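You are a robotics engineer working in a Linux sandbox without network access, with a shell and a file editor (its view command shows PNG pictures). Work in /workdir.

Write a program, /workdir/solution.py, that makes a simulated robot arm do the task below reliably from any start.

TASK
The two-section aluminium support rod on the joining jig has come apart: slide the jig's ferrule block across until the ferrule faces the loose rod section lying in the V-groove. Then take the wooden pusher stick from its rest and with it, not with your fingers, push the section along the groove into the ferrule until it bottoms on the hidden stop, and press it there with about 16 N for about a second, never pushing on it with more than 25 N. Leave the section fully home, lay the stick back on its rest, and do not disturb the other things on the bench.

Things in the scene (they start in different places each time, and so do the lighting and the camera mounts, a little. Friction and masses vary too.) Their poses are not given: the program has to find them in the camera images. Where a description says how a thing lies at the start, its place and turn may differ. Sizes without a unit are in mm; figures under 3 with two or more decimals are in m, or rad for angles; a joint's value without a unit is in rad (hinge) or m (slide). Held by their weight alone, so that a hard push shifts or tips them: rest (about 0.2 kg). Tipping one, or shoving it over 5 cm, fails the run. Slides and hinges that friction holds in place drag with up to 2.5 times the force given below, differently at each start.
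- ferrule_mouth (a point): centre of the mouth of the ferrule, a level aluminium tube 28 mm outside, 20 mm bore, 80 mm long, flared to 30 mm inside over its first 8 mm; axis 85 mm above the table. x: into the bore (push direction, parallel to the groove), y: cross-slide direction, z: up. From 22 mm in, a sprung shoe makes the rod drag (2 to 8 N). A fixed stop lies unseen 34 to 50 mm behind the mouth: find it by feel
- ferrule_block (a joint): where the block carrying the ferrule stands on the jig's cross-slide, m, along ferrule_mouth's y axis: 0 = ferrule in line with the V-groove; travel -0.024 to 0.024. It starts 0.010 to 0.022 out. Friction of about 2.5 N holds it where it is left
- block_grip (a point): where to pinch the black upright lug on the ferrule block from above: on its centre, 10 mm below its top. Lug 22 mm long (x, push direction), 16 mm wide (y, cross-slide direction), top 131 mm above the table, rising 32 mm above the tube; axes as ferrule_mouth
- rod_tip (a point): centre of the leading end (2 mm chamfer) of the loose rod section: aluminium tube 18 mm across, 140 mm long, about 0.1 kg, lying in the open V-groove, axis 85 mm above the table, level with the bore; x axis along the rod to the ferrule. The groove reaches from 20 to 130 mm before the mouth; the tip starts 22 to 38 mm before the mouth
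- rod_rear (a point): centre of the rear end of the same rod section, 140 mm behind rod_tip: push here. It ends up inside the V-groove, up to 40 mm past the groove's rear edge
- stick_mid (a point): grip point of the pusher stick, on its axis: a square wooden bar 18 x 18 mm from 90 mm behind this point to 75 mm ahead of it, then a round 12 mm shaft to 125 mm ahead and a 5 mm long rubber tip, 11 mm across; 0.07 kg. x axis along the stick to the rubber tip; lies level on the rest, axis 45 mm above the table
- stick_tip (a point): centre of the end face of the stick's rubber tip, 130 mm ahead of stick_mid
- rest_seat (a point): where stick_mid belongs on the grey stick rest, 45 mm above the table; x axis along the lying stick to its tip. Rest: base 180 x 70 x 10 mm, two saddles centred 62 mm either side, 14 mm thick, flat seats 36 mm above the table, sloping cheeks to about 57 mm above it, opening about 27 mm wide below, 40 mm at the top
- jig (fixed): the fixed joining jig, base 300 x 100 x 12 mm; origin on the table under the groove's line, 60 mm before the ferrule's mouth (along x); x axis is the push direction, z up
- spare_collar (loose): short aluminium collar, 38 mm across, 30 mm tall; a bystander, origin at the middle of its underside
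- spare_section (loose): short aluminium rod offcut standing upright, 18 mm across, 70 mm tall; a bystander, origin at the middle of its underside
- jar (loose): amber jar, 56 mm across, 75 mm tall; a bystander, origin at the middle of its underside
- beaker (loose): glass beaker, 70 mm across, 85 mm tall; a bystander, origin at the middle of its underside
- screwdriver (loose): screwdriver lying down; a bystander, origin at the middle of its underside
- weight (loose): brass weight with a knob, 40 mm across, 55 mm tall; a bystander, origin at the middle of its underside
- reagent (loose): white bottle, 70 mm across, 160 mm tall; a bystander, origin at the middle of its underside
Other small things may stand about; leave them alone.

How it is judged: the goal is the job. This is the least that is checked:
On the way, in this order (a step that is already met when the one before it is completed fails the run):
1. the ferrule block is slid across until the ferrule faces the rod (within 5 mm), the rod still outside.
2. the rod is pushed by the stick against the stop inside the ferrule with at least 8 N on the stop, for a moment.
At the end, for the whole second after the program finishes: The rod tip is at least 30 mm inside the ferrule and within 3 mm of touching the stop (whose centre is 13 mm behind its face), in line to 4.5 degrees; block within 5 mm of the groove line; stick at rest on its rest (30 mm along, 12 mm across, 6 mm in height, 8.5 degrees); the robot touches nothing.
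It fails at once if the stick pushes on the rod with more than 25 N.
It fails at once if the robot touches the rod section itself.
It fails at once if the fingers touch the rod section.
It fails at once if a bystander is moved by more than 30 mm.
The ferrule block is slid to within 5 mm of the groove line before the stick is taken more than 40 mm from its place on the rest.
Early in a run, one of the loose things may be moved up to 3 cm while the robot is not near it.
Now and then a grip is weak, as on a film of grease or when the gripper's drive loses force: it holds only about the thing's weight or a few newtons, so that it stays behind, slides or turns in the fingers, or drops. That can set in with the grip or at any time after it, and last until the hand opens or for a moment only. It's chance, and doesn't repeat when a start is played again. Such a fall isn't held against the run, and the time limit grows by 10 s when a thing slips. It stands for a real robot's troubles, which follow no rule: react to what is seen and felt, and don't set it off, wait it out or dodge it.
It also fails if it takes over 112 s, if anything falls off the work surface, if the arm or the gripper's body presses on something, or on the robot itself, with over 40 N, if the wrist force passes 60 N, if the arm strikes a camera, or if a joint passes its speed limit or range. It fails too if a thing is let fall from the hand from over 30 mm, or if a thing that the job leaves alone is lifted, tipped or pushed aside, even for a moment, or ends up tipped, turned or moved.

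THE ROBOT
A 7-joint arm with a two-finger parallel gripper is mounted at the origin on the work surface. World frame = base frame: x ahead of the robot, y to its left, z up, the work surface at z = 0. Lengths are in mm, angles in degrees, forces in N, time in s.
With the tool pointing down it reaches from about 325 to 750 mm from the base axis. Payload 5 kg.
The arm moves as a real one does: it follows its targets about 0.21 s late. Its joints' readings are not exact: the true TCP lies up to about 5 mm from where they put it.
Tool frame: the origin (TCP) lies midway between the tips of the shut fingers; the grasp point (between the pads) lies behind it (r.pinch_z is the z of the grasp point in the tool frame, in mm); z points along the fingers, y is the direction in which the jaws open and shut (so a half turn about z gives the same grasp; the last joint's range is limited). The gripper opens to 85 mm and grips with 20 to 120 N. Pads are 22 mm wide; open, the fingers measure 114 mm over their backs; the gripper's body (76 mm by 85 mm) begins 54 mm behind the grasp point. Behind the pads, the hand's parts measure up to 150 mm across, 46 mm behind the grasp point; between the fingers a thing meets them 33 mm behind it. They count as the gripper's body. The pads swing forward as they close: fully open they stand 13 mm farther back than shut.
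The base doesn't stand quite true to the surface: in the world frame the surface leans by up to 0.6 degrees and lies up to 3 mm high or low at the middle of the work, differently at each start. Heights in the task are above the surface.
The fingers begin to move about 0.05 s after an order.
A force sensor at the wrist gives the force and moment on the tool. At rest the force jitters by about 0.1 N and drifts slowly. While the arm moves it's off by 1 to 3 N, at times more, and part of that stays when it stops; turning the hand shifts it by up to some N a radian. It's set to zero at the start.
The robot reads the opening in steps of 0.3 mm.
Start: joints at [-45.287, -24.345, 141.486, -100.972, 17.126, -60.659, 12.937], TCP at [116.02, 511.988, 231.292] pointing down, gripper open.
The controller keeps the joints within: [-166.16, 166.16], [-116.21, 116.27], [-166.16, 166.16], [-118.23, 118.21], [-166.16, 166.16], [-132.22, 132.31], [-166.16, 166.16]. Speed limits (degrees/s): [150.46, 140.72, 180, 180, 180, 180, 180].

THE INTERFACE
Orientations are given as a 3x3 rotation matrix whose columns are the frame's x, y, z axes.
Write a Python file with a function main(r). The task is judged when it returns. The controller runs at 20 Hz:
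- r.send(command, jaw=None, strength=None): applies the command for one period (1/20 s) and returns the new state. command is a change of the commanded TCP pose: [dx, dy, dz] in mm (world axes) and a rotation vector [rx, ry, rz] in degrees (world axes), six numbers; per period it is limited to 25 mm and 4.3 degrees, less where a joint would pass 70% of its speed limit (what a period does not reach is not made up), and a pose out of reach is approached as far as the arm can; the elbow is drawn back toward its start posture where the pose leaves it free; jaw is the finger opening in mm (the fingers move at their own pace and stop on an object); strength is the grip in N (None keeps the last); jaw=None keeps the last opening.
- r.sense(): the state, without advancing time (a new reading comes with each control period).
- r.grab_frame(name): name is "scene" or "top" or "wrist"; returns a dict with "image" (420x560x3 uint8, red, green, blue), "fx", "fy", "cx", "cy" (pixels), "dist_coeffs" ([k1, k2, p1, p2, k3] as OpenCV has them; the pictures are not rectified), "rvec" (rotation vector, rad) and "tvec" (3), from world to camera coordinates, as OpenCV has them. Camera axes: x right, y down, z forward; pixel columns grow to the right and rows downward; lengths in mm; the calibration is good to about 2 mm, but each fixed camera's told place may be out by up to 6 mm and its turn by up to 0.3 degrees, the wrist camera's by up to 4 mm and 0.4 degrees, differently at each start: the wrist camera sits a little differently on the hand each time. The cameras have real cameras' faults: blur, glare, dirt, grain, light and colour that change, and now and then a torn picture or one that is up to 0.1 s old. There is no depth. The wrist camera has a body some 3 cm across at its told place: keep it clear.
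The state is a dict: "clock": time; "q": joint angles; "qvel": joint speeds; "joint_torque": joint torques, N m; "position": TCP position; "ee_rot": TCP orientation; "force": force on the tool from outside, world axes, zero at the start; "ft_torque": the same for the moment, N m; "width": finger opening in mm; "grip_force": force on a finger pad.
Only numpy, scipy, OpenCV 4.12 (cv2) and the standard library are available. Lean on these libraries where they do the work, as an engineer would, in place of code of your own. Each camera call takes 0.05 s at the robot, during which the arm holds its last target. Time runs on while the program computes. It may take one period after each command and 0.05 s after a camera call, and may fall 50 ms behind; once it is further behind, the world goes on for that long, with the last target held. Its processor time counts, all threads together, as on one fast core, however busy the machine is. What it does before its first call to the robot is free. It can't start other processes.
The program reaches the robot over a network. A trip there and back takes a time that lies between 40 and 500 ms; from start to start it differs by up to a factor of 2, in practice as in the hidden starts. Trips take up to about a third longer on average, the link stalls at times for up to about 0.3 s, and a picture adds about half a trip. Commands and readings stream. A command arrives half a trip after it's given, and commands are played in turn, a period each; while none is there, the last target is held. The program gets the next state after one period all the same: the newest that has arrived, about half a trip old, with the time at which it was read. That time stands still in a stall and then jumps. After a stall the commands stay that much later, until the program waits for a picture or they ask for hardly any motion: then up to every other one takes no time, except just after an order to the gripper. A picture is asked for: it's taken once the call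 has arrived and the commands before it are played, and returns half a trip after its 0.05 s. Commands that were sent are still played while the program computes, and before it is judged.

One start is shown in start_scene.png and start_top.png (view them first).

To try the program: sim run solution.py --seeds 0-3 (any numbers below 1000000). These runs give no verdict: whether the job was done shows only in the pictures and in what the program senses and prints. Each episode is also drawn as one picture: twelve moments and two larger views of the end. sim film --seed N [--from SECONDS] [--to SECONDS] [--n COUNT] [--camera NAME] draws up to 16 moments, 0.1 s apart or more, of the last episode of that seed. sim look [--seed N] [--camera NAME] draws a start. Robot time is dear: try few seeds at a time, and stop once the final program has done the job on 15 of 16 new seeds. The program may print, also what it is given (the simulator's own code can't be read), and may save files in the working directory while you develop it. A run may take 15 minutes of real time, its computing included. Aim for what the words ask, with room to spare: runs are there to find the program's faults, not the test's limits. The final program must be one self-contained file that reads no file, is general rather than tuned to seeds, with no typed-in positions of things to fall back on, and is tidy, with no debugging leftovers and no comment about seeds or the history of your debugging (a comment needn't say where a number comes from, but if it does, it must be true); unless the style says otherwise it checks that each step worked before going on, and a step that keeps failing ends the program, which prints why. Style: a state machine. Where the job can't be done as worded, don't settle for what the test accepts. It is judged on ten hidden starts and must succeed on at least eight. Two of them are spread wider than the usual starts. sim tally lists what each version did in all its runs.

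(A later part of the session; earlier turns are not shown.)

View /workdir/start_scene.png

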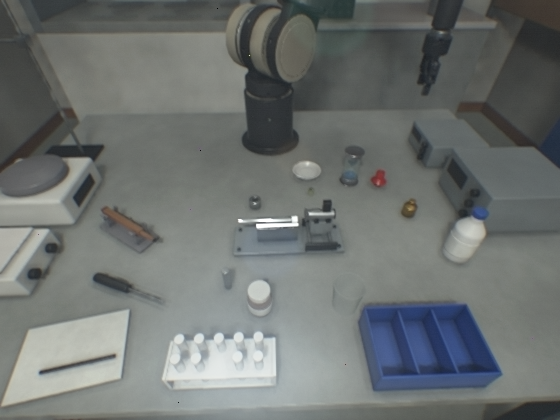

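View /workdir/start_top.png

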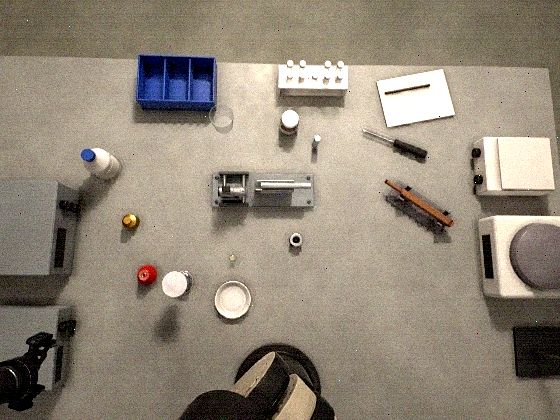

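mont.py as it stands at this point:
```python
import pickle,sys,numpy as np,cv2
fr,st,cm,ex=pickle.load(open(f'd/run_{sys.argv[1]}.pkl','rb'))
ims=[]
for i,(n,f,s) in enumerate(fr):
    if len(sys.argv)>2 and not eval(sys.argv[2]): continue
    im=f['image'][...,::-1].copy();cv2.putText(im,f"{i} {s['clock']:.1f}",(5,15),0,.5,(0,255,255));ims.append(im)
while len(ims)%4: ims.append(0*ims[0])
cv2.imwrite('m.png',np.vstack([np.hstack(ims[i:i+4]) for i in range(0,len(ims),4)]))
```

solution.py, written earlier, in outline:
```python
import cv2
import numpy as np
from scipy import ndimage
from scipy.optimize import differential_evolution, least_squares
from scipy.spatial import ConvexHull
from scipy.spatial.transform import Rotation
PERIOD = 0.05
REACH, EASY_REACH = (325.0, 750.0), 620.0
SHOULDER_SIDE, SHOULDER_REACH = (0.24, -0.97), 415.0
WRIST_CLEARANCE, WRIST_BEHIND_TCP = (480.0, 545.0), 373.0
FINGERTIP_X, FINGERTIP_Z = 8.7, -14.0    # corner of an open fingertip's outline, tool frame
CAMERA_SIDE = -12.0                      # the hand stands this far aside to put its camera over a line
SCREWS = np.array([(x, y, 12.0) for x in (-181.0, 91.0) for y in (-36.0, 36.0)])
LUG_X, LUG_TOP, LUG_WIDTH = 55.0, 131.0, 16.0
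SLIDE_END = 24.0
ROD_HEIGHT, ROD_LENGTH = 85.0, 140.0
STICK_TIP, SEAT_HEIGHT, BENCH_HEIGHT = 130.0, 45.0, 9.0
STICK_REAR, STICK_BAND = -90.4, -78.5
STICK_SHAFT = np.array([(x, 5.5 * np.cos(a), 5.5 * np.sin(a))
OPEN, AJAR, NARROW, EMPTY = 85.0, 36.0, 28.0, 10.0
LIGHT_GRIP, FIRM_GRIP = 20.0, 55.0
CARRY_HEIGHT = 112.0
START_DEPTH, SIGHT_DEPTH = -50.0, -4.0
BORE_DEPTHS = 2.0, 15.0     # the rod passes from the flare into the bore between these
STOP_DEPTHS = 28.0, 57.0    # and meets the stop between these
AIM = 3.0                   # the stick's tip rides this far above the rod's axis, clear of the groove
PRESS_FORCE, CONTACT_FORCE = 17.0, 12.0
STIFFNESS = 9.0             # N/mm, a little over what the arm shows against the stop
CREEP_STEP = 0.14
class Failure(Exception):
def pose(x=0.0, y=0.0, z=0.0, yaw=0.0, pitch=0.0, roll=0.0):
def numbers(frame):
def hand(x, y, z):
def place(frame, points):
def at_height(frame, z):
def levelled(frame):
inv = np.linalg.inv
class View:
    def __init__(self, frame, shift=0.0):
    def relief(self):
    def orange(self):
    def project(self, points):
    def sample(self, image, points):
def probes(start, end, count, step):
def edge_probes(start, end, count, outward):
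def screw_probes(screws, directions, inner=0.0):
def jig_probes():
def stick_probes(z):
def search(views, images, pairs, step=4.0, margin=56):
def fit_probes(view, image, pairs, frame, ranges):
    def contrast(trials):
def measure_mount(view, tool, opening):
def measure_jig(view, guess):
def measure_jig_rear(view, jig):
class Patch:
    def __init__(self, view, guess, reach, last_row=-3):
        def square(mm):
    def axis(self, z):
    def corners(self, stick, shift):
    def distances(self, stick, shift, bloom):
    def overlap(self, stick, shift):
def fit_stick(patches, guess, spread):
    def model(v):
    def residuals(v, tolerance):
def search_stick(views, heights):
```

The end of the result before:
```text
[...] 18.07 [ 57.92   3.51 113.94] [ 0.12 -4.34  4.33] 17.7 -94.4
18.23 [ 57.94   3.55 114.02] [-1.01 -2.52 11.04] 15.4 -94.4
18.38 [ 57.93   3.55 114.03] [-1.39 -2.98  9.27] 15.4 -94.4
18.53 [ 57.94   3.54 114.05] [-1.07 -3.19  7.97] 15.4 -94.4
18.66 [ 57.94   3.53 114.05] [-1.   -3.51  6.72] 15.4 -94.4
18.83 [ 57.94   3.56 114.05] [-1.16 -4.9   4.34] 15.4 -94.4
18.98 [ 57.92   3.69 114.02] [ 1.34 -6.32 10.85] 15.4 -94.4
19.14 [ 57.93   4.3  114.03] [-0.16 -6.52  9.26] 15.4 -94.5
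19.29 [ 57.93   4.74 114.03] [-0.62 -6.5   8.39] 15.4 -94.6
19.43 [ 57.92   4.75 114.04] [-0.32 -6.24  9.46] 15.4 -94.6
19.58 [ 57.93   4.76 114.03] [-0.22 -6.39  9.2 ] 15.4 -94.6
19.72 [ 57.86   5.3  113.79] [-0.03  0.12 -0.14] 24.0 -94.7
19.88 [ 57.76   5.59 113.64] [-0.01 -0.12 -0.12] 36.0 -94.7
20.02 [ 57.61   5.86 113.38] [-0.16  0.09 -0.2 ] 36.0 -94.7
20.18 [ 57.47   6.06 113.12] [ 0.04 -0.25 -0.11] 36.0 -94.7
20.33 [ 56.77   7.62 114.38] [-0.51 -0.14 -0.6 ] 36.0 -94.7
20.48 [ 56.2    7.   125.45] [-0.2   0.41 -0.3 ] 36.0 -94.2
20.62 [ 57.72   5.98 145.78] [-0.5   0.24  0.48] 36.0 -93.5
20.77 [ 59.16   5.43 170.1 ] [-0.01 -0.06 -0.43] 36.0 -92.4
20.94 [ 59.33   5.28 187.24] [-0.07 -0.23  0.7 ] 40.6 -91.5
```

```bash
cd /workdir && python3 - <<'E'
import os;os.chdir('/workdir')
import pickle,numpy as np
from solution import *
np.set_printoptions(precision=1,suppress=True,linewidth=200)
fr,st,cm,ex=pickle.load(open('d/run_120.pkl','rb'))
print(numbers(ex['seat']),[(i,n,round(s['clock'],1)) for i,(n,f,s) in enumerate(fr)])
J=inv(ex['seat'])
for s in st[::4]:
    c=s['clock']
    T=np.eye(4);T[:3,:3]=s['ee_rot'];T[:3,3]=s['position']
    if 22<c<35 or 60<c<71 or c>78: print(round(c,2),numbers(J@T@hand(0,0,0)),J[:3,:3]@s['force'],round(s['width'],1),np.array(s['q'])[:4],round(s['joint_torque'][3]))
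E
python3 mont.py 120 'i>5'
```

View /workdir/m.png

```text
[ 388.  -220.2   36.    25.9    0.     0. ] [(0, 'top', 0.3), (1, 'scene', 0.6), (2, 'wrist', 1.1), (3, 'wrist', 1.5), (4, 'wrist', 7.0), (5, 'wrist', 7.5), (6, 'wrist', 24.8), (7, 'wrist', 31.2), (8, 'wrist', 38.0), (9, 'wrist', 40.9), (10, 'wrist', 41.2), (11, 'wrist', 48.1), (12, 'wrist', 52.9), (13, 'wrist', 62.7), (14, 'wrist', 70.0), (15, 'scene', 70.4), (16, 'wrist', 81.8), (17, 'wrist', 85.0)]
22.18 [265.9 207.  154.3  46.2  -0.   -0. ] [0.6 0.7 0.5] 84.9 [-117.3  -31.9  142.4  -99.4] 17
22.39 [237.6 163.3 154.3  39.2  -0.   -0. ] [ 0.  -0.9  0.7] 84.9 [-120.5  -30.8  140.5 -102. ] 17
22.57 [207.6 124.6 154.3  32.8  -0.   -0. ] [ 1.1 -0.5 -0.4] 84.9 [-123.6  -29.8  138.7 -104.4] 17
22.77 [170.8  85.  154.3  26.   -0.   -0. ] [ 0.  -0.8  0.6] 84.9 [-127.1  -28.7  136.7 -106.8] 17
22.98 [130.4  49.8 154.3  19.2  -0.   -0. ] [-0.3 -1.1  0.1] 84.9 [-130.7  -27.7  134.6 -109.2] 17
23.18 [ 94.9  24.5 154.3  13.6  -0.   -0. ] [-0.   0.1 -0.2] 84.9 [-133.5  -26.9  132.7 -111.2] 17
23.39 [ 59.9   4.  154.2   8.3  -0.   -0. ] [ 0.5 -0.5 -0.5] 84.9 [-136.1  -26.2  130.8 -113. ] 17
23.56 [ 38.9  -6.3 154.2   5.2  -0.   -0. ] [-0.1 -0.   0.4] 84.9 [-137.5  -25.8  129.6 -114. ] 17
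23.78 [ 21.2 -14.  154.2   2.5  -0.   -0. ] [-0.2 -0.4 -0.1] 84.9 [-138.7  -25.5  128.4 -114.9] 18
23.98 [ 16.4 -15.8 154.1   1.8  -0.    0. ] [-0.3 -0.5 -0.3] 84.9 [-139.   -25.5  128.1 -115.1] 16
24.19 [ 15.6 -16.  154.1   1.7  -0.    0. ] [-0.1 -0.6  0.2] 84.9 [-139.   -25.5  128.1 -115.2] 16
24.38 [ 15.2 -16.3 154.1   1.6  -0.    0. ] [-0.2 -0.4  0.2] 84.9 [-139.   -25.4  128.  -115.2] 16
25.18 [ 15.  -16.4 154.1   1.6  -0.    0. ] [-0.2 -0.2 -0.1] 84.9 [-139.1  -25.4  128.  -115.2] 16
25.38 [ 15.  -16.4 154.1   1.6  -0.    0. ] [-0.2 -0.3  0. ] 72.6 [-139.1  -25.4  128.  -115.2] 15
25.58 [ 15.6 -15.9 150.    1.5  -0.3  -0. ] [-0.3 -0.8  0.5] 43.5 [-139.4  -25.8  128.5 -115.6] 12
25.8 [ 14.5 -11.3 126.2   1.4  -0.5   0.2] [0.1 0.3 1.1] 36.0 [-141.4  -29.   130.4 -117. ] 15
26.0 [10.3 -5.3 91.7  0.9 -0.5  0.6] [ 0.4 -0.1  0.4] 36.0 [-143.2  -37.1  129.3 -117.8] 11
26.19 [ 3.8 -3.  55.1  0.4  0.3  0.3] [-0.6 -1.4 -0.2] 36.0 [-144.6  -47.3  126.9 -117.9] -6
26.38 [-1.8 -1.8 27.4  0.   0.8  0.1] [-0.4 -0.3 -0.6] 36.0 [-145.6  -55.6  124.4 -117.9] -13
26.59 [-3.4 -2.  16.   0.   0.9 -0.2] [ 0.  -0.3 -0.4] 36.0 [-145.9  -59.3  123.2 -117.9] -20
26.77 [ 2.8 -1.  18.1  0.1 -0.2 -0. ] [ 0.1 -0.4  0.7] 36.0 [-145.9  -58.8  123.  -117.9] -31
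27.0 [ 3.5 -0.8 18.3  0.1 -0.3 -0. ] [ 0.3 -0.4  0.1] 36.0 [-145.9  -58.8  122.9 -117.9] -46
27.19 [ 2.  -0.9 17.1  0.2 -0.  -0.1] [ 0.3 -0.3 -0.2] 36.0 [-145.9  -59.1  122.8 -117.9] -58
27.26 [ 2.  -0.9 17.1  0.2 -0.  -0.1] [ 0.4 -0.4 -0.2] 36.0 [-145.9  -59.1  122.8 -117.9] -62
27.59 [ 2.  -0.9 17.1  0.2 -0.  -0.1] [ 0.4 -0.6 -0.2] 36.0 [-145.9  -59.1  122.8 -117.9] -83
27.8 [ 2.  -0.9 17.1  0.2 -0.  -0.1] [ 0.2 -0.6 -0.2] 36.0 [-145.9  -59.1  122.8 -117.9] -96
27.99 [ 2.7  0.1 18.1  0.1 -0.3  0.1] [ 0.2 -0.7  0.1] 36.0 [-145.8  -59.8  121.9 -117.9] -109
28.2 [-1.5 -0.4 16.   0.   0.4 -0.1] [-0.2 -0.4 -0.6] 36.0 [-145.7  -61.3  121.1 -117.9] -123
28.39 [ 0.2  0.1 17.   0.   0.1  0. ] [ 0.1 -0.2  0. ] 36.0 [-145.7  -61.1  121.  -117.9] -134
28.6 [ 1.   0.2 17.5  0.  -0.1  0. ] [ 0.  -0.2 -0.3] 36.0 [-145.7  -60.9  120.9 -117.9] -134
28.79 [ 0.6  0.2 17.2  0.   0.   0. ] [ 0.1 -0.2 -0.4] 36.0 [-145.7  -61.   120.9 -117.9] -134
28.98 [ 0.5  0.1 17.1  0.   0.1  0. ] [ 0.4 -0.2 -0.2] 36.0 [-145.7  -61.1  120.9 -117.9] -134
29.2 [ 1.3  0.3 12.9  0.1 -0.1  0. ] [ 0.5 -0.5  0.4] 36.0 [-145.9  -61.5  121.4 -117.9] -134
29.4 [-0.1  0.2  2.2  0.   0.1  0. ] [ 0.5 -0.5 -0.3] 36.0 [-146.6  -62.5  122.7 -117.9] -134
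29.59 [-0.9  0.3 -7.5 -0.1  0.2  0.1] [-0.7 -0.1 -0.2] 36.0 [-147.2  -63.2  124.  -117.9] -131
29.78 [ -0.9   0.4 -11.9  -0.1   0.1   0.1] [ 0.  -0.5 -0.1] 36.0 [-147.5  -63.5  124.7 -117.9] -130
29.99 [ -0.3   0.5 -12.6  -0.    0.1   0. ] [ 0.  -0.2  0.3] 36.0 [-147.5  -63.5  124.8 -117.9] -129
30.18 [ -0.2   0.5 -12.7  -0.    0.1   0. ] [-0.1 -0.2  0.4] 36.0 [-147.5  -63.5  124.8 -117.9] -129
30.38 [ -0.5   0.5 -12.9  -0.1   0.1   0. ] [ 0.  -0.4  0.2] 33.5 [-147.5  -63.6  124.8 -117.9] -129
30.6 [ -0.6   0.5 -12.9  -0.    0.1   0. ] [ 0.6  1.1 10.1] 17.7 [-147.5  -63.6  124.8 -117.9] -129
30.8 [ -0.6   0.5 -12.9  -0.    0.1   0. ] [ 0.6  1.1 10.2] 17.7 [-147.5  -63.6  124.8 -117.9] -129
31.47 [ -0.6   0.5 -12.9  -0.    0.1   0. ] [ 0.4  1.  10.2] 17.7 [-147.5  -63.6  124.8 -117.9] -129
31.64 [ -0.6   0.4 -12.9  -0.    0.1   0. ] [0.5 1.5 9.4] 17.7 [-147.5  -63.6  124.8 -117.9] -129
31.86 [ -0.8  -0.2 -10.3  -0.2   0.1  -0. ] [-0.  -0.4 -0.7] 17.2 [-147.4  -63.6  124.2 -117.9] -130
31.86 [ -0.8  -0.2 -10.3  -0.2   0.1  -0. ] [-0.  -0.4 -0.7] 17.2 [-147.4  -63.6  124.2 -117.9] -130
32.27 [-0.5  0.4 -9.1 -0.1  0.1  0. ] [-0.2 -0.6 -0.8] 17.2 [-147.2  -63.7  123.9 -117.9] -130
32.48 [-0.6  0.4 -9.  -0.1  0.1  0. ] [-0.1 -0.5 -0.8] 17.2 [-147.2  -63.7  123.9 -117.9] -130
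32.67 [-0.8  0.8 -7.1 -0.1  0.1  0.1] [ 0.4 -0.4 -0.9] 17.2 [-147.1  -63.7  123.5 -117.9] -130
32.86 [-2.3 -0.1  7.1 -0.1  0.4  0. ] [ 0.5 -0.5 -1. ] 17.2 [-146.2  -63.2  121.  -117.9] -126
33.06 [-1.9  1.2 32.9 -0.2  0.2  0.1] [-0.2 -0.6 -0.6] 17.2 [-144.6  -61.3  117.4 -117.9] -106
33.27 [-4.2  3.4 55.8 -0.4  0.2  0.2] [-0.3 -0.5 -0.2] 17.2 [-143.3  -59.6  114.1 -117.9] -60
33.47 [-7.1  5.3 60.5  0.   0.6  0.4] [-0.7 -0.1 -0.7] 17.2 [-143.   -59.4  113.5 -117.9] 18
33.67 [ 9.2  0.5 61.9  5.   0.5  0.3] [ 0.  -0.1 -0.4] 17.2 [-142.5  -59.2  114.  -115.8] 13
33.87 [34.1 -2.3 62.7 12.9  0.3  0.3] [-0.7  0.2 -0.4] 17.2 [-141.8  -58.8  115.4 -112.9] 15
34.07 [63.4 -5.1 62.8 23.3  0.3  0.3] [1.1 0.3 0.1] 17.2 [-141.2  -58.3  117.4 -109.2] 15
34.27 [96.3 -7.5 62.4 35.4  0.3  0.4] [-0.8 -0.4 -0.8] 17.2 [-140.9  -57.5  120.4 -104.9] 15
34.44 [123.1  -8.   62.4  45.1   0.2   0.5] [-0.9 -1.  -0.8] 17.2 [-141.   -56.4  123.6 -101.5] 15
34.66 [153.2  -8.7  62.9  56.1   0.1   0.4] [-0.1 -0.  -0.5] 17.2 [-141.8  -54.8  128.   -97.5] 15
34.86 [172.7  -9.4  62.9  63.4   0.    0.4] [ 0.2  0.7 -1. ] 17.2 [-142.6  -53.8  131.4  -94.8] 16
60.12 [171.3  18.4  63.   55.8   0.1   0.1] [-0.4 -0.1 -1. ] 17.2 [-145.4  -40.9  150.3 -101.4] 11
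60.31 [143.6  13.5  63.3  46.2   0.1   0.1] [ 0.8 -0.6 -1.4] 17.2 [-144.9  -39.9  147.7 -105.1] 11
60.51 [109.4   8.2  63.3  34.8   0.1   0.1] [-0.9 -0.6 -0.9] 17.2 [-144.5  -39.1  144.5 -109.3] 11
60.71 [73.8  4.  63.3 23.2  0.   0.1] [-1.  -0.7 -1.1] 17.2 [-144.4  -38.5  141.2 -113.4] 12
60.91 [42.6  2.2 64.1 13.  -0.4  0.2] [-0.1 -0.  -0.3] 17.2 [-144.2  -38.9  136.8 -116.6] 15
61.11 [15.8  1.5 64.8  4.8 -0.3  0.4] [-0.2 -0.8 -0.2] 17.2 [-143.2  -44.3  127.8 -117.8] 10
61.31 [-0.8 -2.5 61.7  0.9  0.9 -0.3] [ 0.2 -0.5 -0.8] 17.2 [-142.9  -51.   121.3 -117.9] -6
61.5 [ 0.9 -1.  62.3  0.3  0.2 -0.1] [ 0.4 -0.4 -0.8] 17.2 [-142.9  -51.9  120.  -117.9] -17
61.71 [ 4.5 -0.2 64.9  0.2 -0.6  0. ] [ 0.5 -0.5 -0.4] 17.2 [-142.9  -51.4  119.7 -117.9] -28
61.91 [ 2.4 -0.6 63.5  0.2 -0.2 -0.1] [-0.  -0.1 -0.9] 17.2 [-142.9  -51.9  119.7 -117.9] -38
62.12 [ 1.6 -0.9 63.1  0.1 -0.1 -0.1] [ 0.3 -0.3 -0.4] 17.2 [-143.   -52.   119.6 -117.9] -49
62.83 [ 1.7 -0.9 63.3  0.1 -0.1 -0.1] [ 0.3 -0.5 -0.7] 17.2 [-143.   -52.   119.6 -117.9] -86
63.03 [ 1.7 -0.9 63.3  0.1 -0.1 -0.1] [ 0.3 -0.5 -0.8] 17.2 [-143.   -52.   119.6 -117.9] -97
63.22 [ 2.  -0.9 63.2  0.1 -0.2 -0.1] [ 0.5 -0.5 -0.4] 17.2 [-143.   -52.   119.6 -117.9] -107
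63.41 [ 2.5 -0.9 61.1  0.1 -0.3 -0.1] [ 0.3 -0.6 -0.6] 17.2 [-143.1  -52.4  119.6 -117.9] -117
63.61 [ 1.6 -1.1 54.6  0.1 -0.1 -0.1] [ 0.2 -0.2 -0.5] 17.2 [-143.6  -53.9  119.7 -117.9] -128
63.82 [ 1.1 -0.8 44.7  0.1 -0.  -0.1] [ 0.4 -0.3 -0.8] 17.2 [-144.2  -55.9  119.9 -117.9] -130
64.0 [ 1.  -0.6 34.8  0.1 -0.  -0.1] [ 0.3 -0.4 -0.9] 17.2 [-144.8  -57.9  120.3 -117.9] -131
64.23 [ 0.8 -0.1 21.1  0.1 -0.   0. ] [-0.1 -0.1 -0.6] 17.2 [-145.5  -60.2  120.9 -117.9] -132
64.42 [ 0.6 -0.  10.7  0.1 -0.   0. ] [ 0.1 -0.3 -0.6] 17.2 [-146.1  -61.6  121.7 -117.9] -133
64.62 [ 0.6  0.1  0.6  0.  -0.1  0. ] [ 0.2 -0.3 -0.2] 17.2 [-146.7  -62.6  122.9 -117.9] -133
64.82 [ 0.5  0.2 -6.   0.  -0.1  0.1] [ 0.  -0.5 -0.3] 17.2 [-147.1  -63.1  123.8 -117.9] -132
65.03 [ 0.1  0.2 -9.7 -0.  -0.1  0. ] [ 0.2 -0.4 -0.2] 17.2 [-147.4  -63.4  124.3 -117.9] -132
65.22 [  0.3   0.2 -10.2   0.   -0.1   0. ] [ 0.  -0.3 -0.3] 17.2 [-147.4  -63.4  124.3 -117.9] -131
65.42 [  0.3   0.3 -10.4   0.   -0.1   0. ] [ 0.1 -0.3 -0.4] 17.2 [-147.4  -63.4  124.4 -117.9] -131
65.61 [  0.1   0.2 -10.5  -0.   -0.1   0. ] [ 0.2 -0.2  0.5] 19.4 [-147.4  -63.5  124.4 -117.9] -131
65.82 [  0.1   0.2 -10.5  -0.   -0.    0. ] [ 0.2 -0.3  0.3] 36.0 [-147.4  -63.5  124.4 -117.9] -131
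66.0 [  0.1   0.2 -10.5  -0.   -0.    0. ] [ 0.2 -0.3  0.3] 36.0 [-147.4  -63.5  124.4 -117.9] -131
66.23 [-0.4  0.5 -7.4 -0.1 -0.1  0.2] [ 0.3 -0.1 -0.4] 36.0 [-147.3  -63.5  123.7 -117.9] -131
66.41 [-2.  -0.9  7.5 -0.1  0.2 -0.1] [-0.5 -0.4  0.4] 36.0 [-146.3  -63.1  121.  -117.9] -128
66.62 [ 0.5  0.7 28.  -0.  -0.2  0. ] [-0.5 -0.4  0.4] 39.5 [-145.   -61.5  118.1 -117.9] -117
66.81 [-1.7  2.1 35.7 -0.3  0.   0.2] [ 0.3  0.1 -0.3] 67.5 [-144.6  -61.   117.1 -117.9] -93
67.03 [-9.1  4.6 54.7 -1.2  0.9  0.6] [-0.1 -0.1 -0.4] 84.9 [-143.6  -60.2  114.  -117.8] 24
67.22 [ 0.3  1.7 87.2 -1.1  0.6  0.6] [-0.3 -0.8 -0.9] 84.9 [-142.   -58.3  109.7 -115.5] 14
67.43 [  9.2  -2.  122.3  -1.1   0.4   0.7] [ 0.2 -0.2  0.4] 84.9 [-140.6  -56.5  105.4 -112.5] 13
67.62 [ 17.6  -6.7 144.7  -0.7   0.2   0.4] [ 0.5 -0.5  1.1] 84.9 [-139.9  -55.3  103.1 -109.9] 9
67.81 [ 21.8  -9.2 151.2  -0.4   0.2   0.3] [-0.1 -0.2 -0.3] 84.9 [-139.8  -54.9  102.7 -108.8] 15
68.01 [ 22.8 -10.2 153.3  -0.3   0.2   0.2] [-0.1 -0.4  0.1] 84.9 [-139.7  -54.6  102.8 -108.6] 17
68.23 [ 24.2 -10.6 153.8  -0.2   0.1   0.1] [ 0.2 -0.5  0.2] 84.9 [-139.6  -54.2  103.  -108.5] 17
68.43 [ 24.4 -11.  153.8  -0.1   0.1   0.1] [ 0.3 -0.1  0.2] 84.9 [-139.5  -53.9  103.2 -108.5] 15
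68.62 [ 24.9 -11.3 154.1  -0.1   0.    0.1] [ 0.5 -0.3  0.1] 84.9 [-139.4  -53.6  103.4 -108.5] 10
68.83 [ 24.8 -11.1 154.   -0.1   0.    0.1] [ 0.2 -0.2  0. ] 84.9 [-139.4  -53.3  103.7 -108.6] 10
69.03 [ 24.6 -11.1 153.9  -0.1   0.1   0.1] [ 0.3 -0.3  0. ] 84.9 [-139.3  -53.1  103.9 -108.6] 10
69.22 [ 24.7 -11.1 153.9  -0.1   0.    0.1] [ 0.3 -0.3 -0. ] 84.9 [-139.3  -52.8  104.1 -108.7] 12
69.42 [ 25.  -11.4 153.7  -0.1   0.1   0.1] [ 0.3 -0.3  0. ] 84.9 [-139.2  -52.6  104.4 -108.7] 16
70.77 [ 25.6 -11.8 153.8  -0.    0.    0. ] [ 0.3 -0.3 -0.1] 84.9 [-139.1  -51.8  105.  -108.8] 11
70.97 [ 25.6 -11.8 153.8  -0.    0.    0. ] [ 0.3 -0.2 -0.1] 80.7 [-139.1  -51.8  105.  -108.8] 10
78.16 [-2.1 -0.5  2.7  0.1  0.   0. ] [ 0.  -0.8  0.2] 36.0 [-146.5  -64.8  120.3 -117.9] -54
78.36 [-2.1 -0.5  1.7  0.1  0.   0. ] [ 0.2 -0.8  0.3] 36.0 [-146.6  -64.9  120.4 -117.9] -56
78.58 [-2.1 -0.5  0.6  0.1  0.   0. ] [ 0.3 -0.3  0.3] 36.0 [-146.6  -65.   120.6 -117.9] -59
78.78 [-2.1 -0.5 -0.3  0.1  0.   0. ] [ 0.2 -0.7  0. ] 36.0 [-146.7  -65.   120.7 -117.9] -62
78.97 [-2.1 -0.5 -1.2  0.1  0.   0. ] [ 0.2 -0.5  0.2] 36.0 [-146.7  -65.1  120.8 -117.9] -64
79.17 [-2.1 -0.5 -2.1  0.1  0.   0. ] [ 0.4 -0.4  0.1] 36.0 [-146.8  -65.2  121.  -117.9] -67
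79.37 [-2.1 -0.5 -2.9  0.1  0.   0. ] [ 0.3 -0.5  0.2] 36.0 [-146.8  -65.2  121.1 -117.9] -69
79.58 [-2.2 -0.5 -3.6  0.1  0.   0. ] [ 0.3 -0.3 -0.2] 36.0 [-146.9  -65.3  121.2 -117.9] -71
79.78 [-2.2 -0.5 -4.3  0.1  0.   0. ] [ 0.3 -0.5  0.1] 36.0 [-146.9  -65.3  121.3 -117.9] -73
79.97 [-2.2 -0.5 -4.9  0.1  0.   0. ] [ 0.1 -0.7 -0. ] 36.0 [-146.9  -65.4  121.3 -117.9] -75
80.17 [-2.2 -0.5 -5.3  0.1  0.   0. ] [ 0.  -0.7  0.1] 36.0 [-147.   -65.4  121.4 -117.9] -77
80.37 [-2.2 -0.5 -5.7  0.1  0.   0. ] [-0.1 -0.8 -0.1] 36.0 [-147.   -65.4  121.4 -117.9] -79
80.55 [-2.2 -0.5 -5.9  0.1  0.   0. ] [ 0.1 -0.8 -0. ] 36.0 [-147.   -65.4  121.5 -117.9] -80
80.78 [-2.2 -0.5 -6.1  0.1  0.   0. ] [-0.  -0.5  0.1] 36.0 [-147.   -65.4  121.5 -117.9] -82
80.97 [-2.2 -0.5 -6.1  0.1  0.   0. ] [ 0.  -0.6 -0. ] 25.2 [-147.   -65.4  121.5 -117.9] -84
81.17 [-2.2 -0.5 -6.1  0.1  0.   0. ] [ 0.2  0.7 12.3] 17.4 [-147.   -65.4  121.5 -117.9] -84
81.38 [-2.2 -0.5 -6.1  0.1  0.   0. ] [ 0.1  0.5 12.3] 17.4 [-147.   -65.4  121.5 -117.9] -84
81.97 [-2.2 -0.5 -6.1  0.1  0.   0. ] [ 0.2  0.5 12.3] 17.4 [-147.   -65.4  121.5 -117.9] -84
82.16 [-2.2 -0.5 -6.   0.1  0.   0. ] [0.2 2.2 9.5] 17.4 [-147.   -65.4  121.5 -117.9] -84
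82.38 [-2.9 -1.1 -3.4 -0.   0.1 -0. ] [-0.  -0.2 -1. ] 16.9 [-146.9  -65.4  121.  -117.9] -86
82.57 [-2.1 -0.5 -2.3  0.1  0.   0. ] [ 0.1 -0.2 -0.6] 16.9 [-146.8  -65.2  120.9 -117.9] -88
82.78 [-2.1 -0.5 -2.1  0.1  0.   0. ] [-0.1 -0.3 -0.5] 16.9 [-146.8  -65.2  120.9 -117.9] -90
82.95 [-2.2 -0.5 -2.1  0.1  0.   0. ] [ 0.  -0.6 -0.7] 16.9 [-146.8  -65.2  120.9 -117.9] -92
83.16 [-3.1 -0.3  0.3  0.   0.2  0.1] [-0.2 -0.4 -1.3] 16.9 [-146.7  -65.2  120.5 -117.9] -94
83.37 [-3.7 -0.4 18.2 -0.   0.2  0. ] [ 0.3 -0.5 -1.2] 16.9 [-145.7  -63.9  118.  -117.9] -83
83.58 [-4.4  1.6 44.3 -0.2  0.   0.1] [-0.1 -0.6 -0.2] 16.9 [-144.3  -61.9  114.5 -117.9] -39
83.77 [-6.9  3.3 58.5 -0.5  0.2  0.3] [ 0.1 -0.5 -0.5] 16.9 [-143.5  -60.9  112.4 -117.9] 14
83.97 [-3.6  1.7 61.4 -0.3  0.2  0.2] [ 0.5 -0.1 -0.9] 16.9 [-143.3  -60.9  112.  -117.3] 9
84.17 [-2.1  0.7 62.1 -0.2  0.2  0.1] [ 0.3  0.  -0.7] 16.9 [-143.2  -61.   111.9 -117.1] 11
84.37 [-1.1  0.4 62.6 -0.1  0.1  0. ] [ 0.6 -0.4 -0.7] 16.9 [-143.2  -60.9  111.9 -117. ] 11
84.57 [-0.6  0.3 62.8 -0.1  0.   0. ] [ 0.6 -0.3 -0.5] 16.9 [-143.2  -60.9  111.8 -117. ] 11
85.22 [-0.4  0.2 62.8 -0.   0.   0. ] [ 0.5 -0.1 -0.4] 16.9 [-143.2  -60.9  111.8 -117. ] 11
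85.39 [-0.4  0.2 62.8 -0.   0.   0. ] [ 0.4 -0.2 -0.6] 16.9 [-143.2  -60.9  111.8 -117. ] 11
85.6 [-0.3  0.2 62.8 -0.   0.   0. ] [ 0.  -0.3 -0.4] 16.9 [-143.2  -60.9  111.8 -117. ] 9
85.8 [ 1.1  0.4 59.2  0.1 -0.1  0. ] [ 0.1  0.  -0.3] 16.9 [-143.3  -61.2  112.3 -117. ] 2
86.01 [-0.2  0.2 51.2 -0.   0.   0. ] [ 0.1 -0.3 -0.6] 16.9 [-143.7  -62.   113.1 -117.2] 3
86.22 [-0.4  0.2 41.  -0.   0.   0. ] [ 0.3 -0.5 -0.8] 16.9 [-144.3  -63.1  114.2 -117.4] 2
86.41 [-0.4  0.2 30.1 -0.   0.   0. ] [ 0.4 -0.1 -0.8] 16.9 [-144.8  -64.3  115.3 -117.5] 2
86.6 [-0.5  0.2 18.9 -0.   0.1  0. ] [ 0.3 -0.2 -0. ] 16.9 [-145.4  -65.5  116.5 -117.6] 1
86.81 [-0.5  0.2  7.5 -0.   0.1  0. ] [-0.3 -0.4 -0.9] 16.9 [-145.9  -66.5  117.8 -117.7] 0
87.01 [-0.5  0.2 -1.2 -0.   0.   0. ] [ 0.4 -0.1 -0.7] 16.9 [-146.4  -67.3  118.8 -117.7] -1
```

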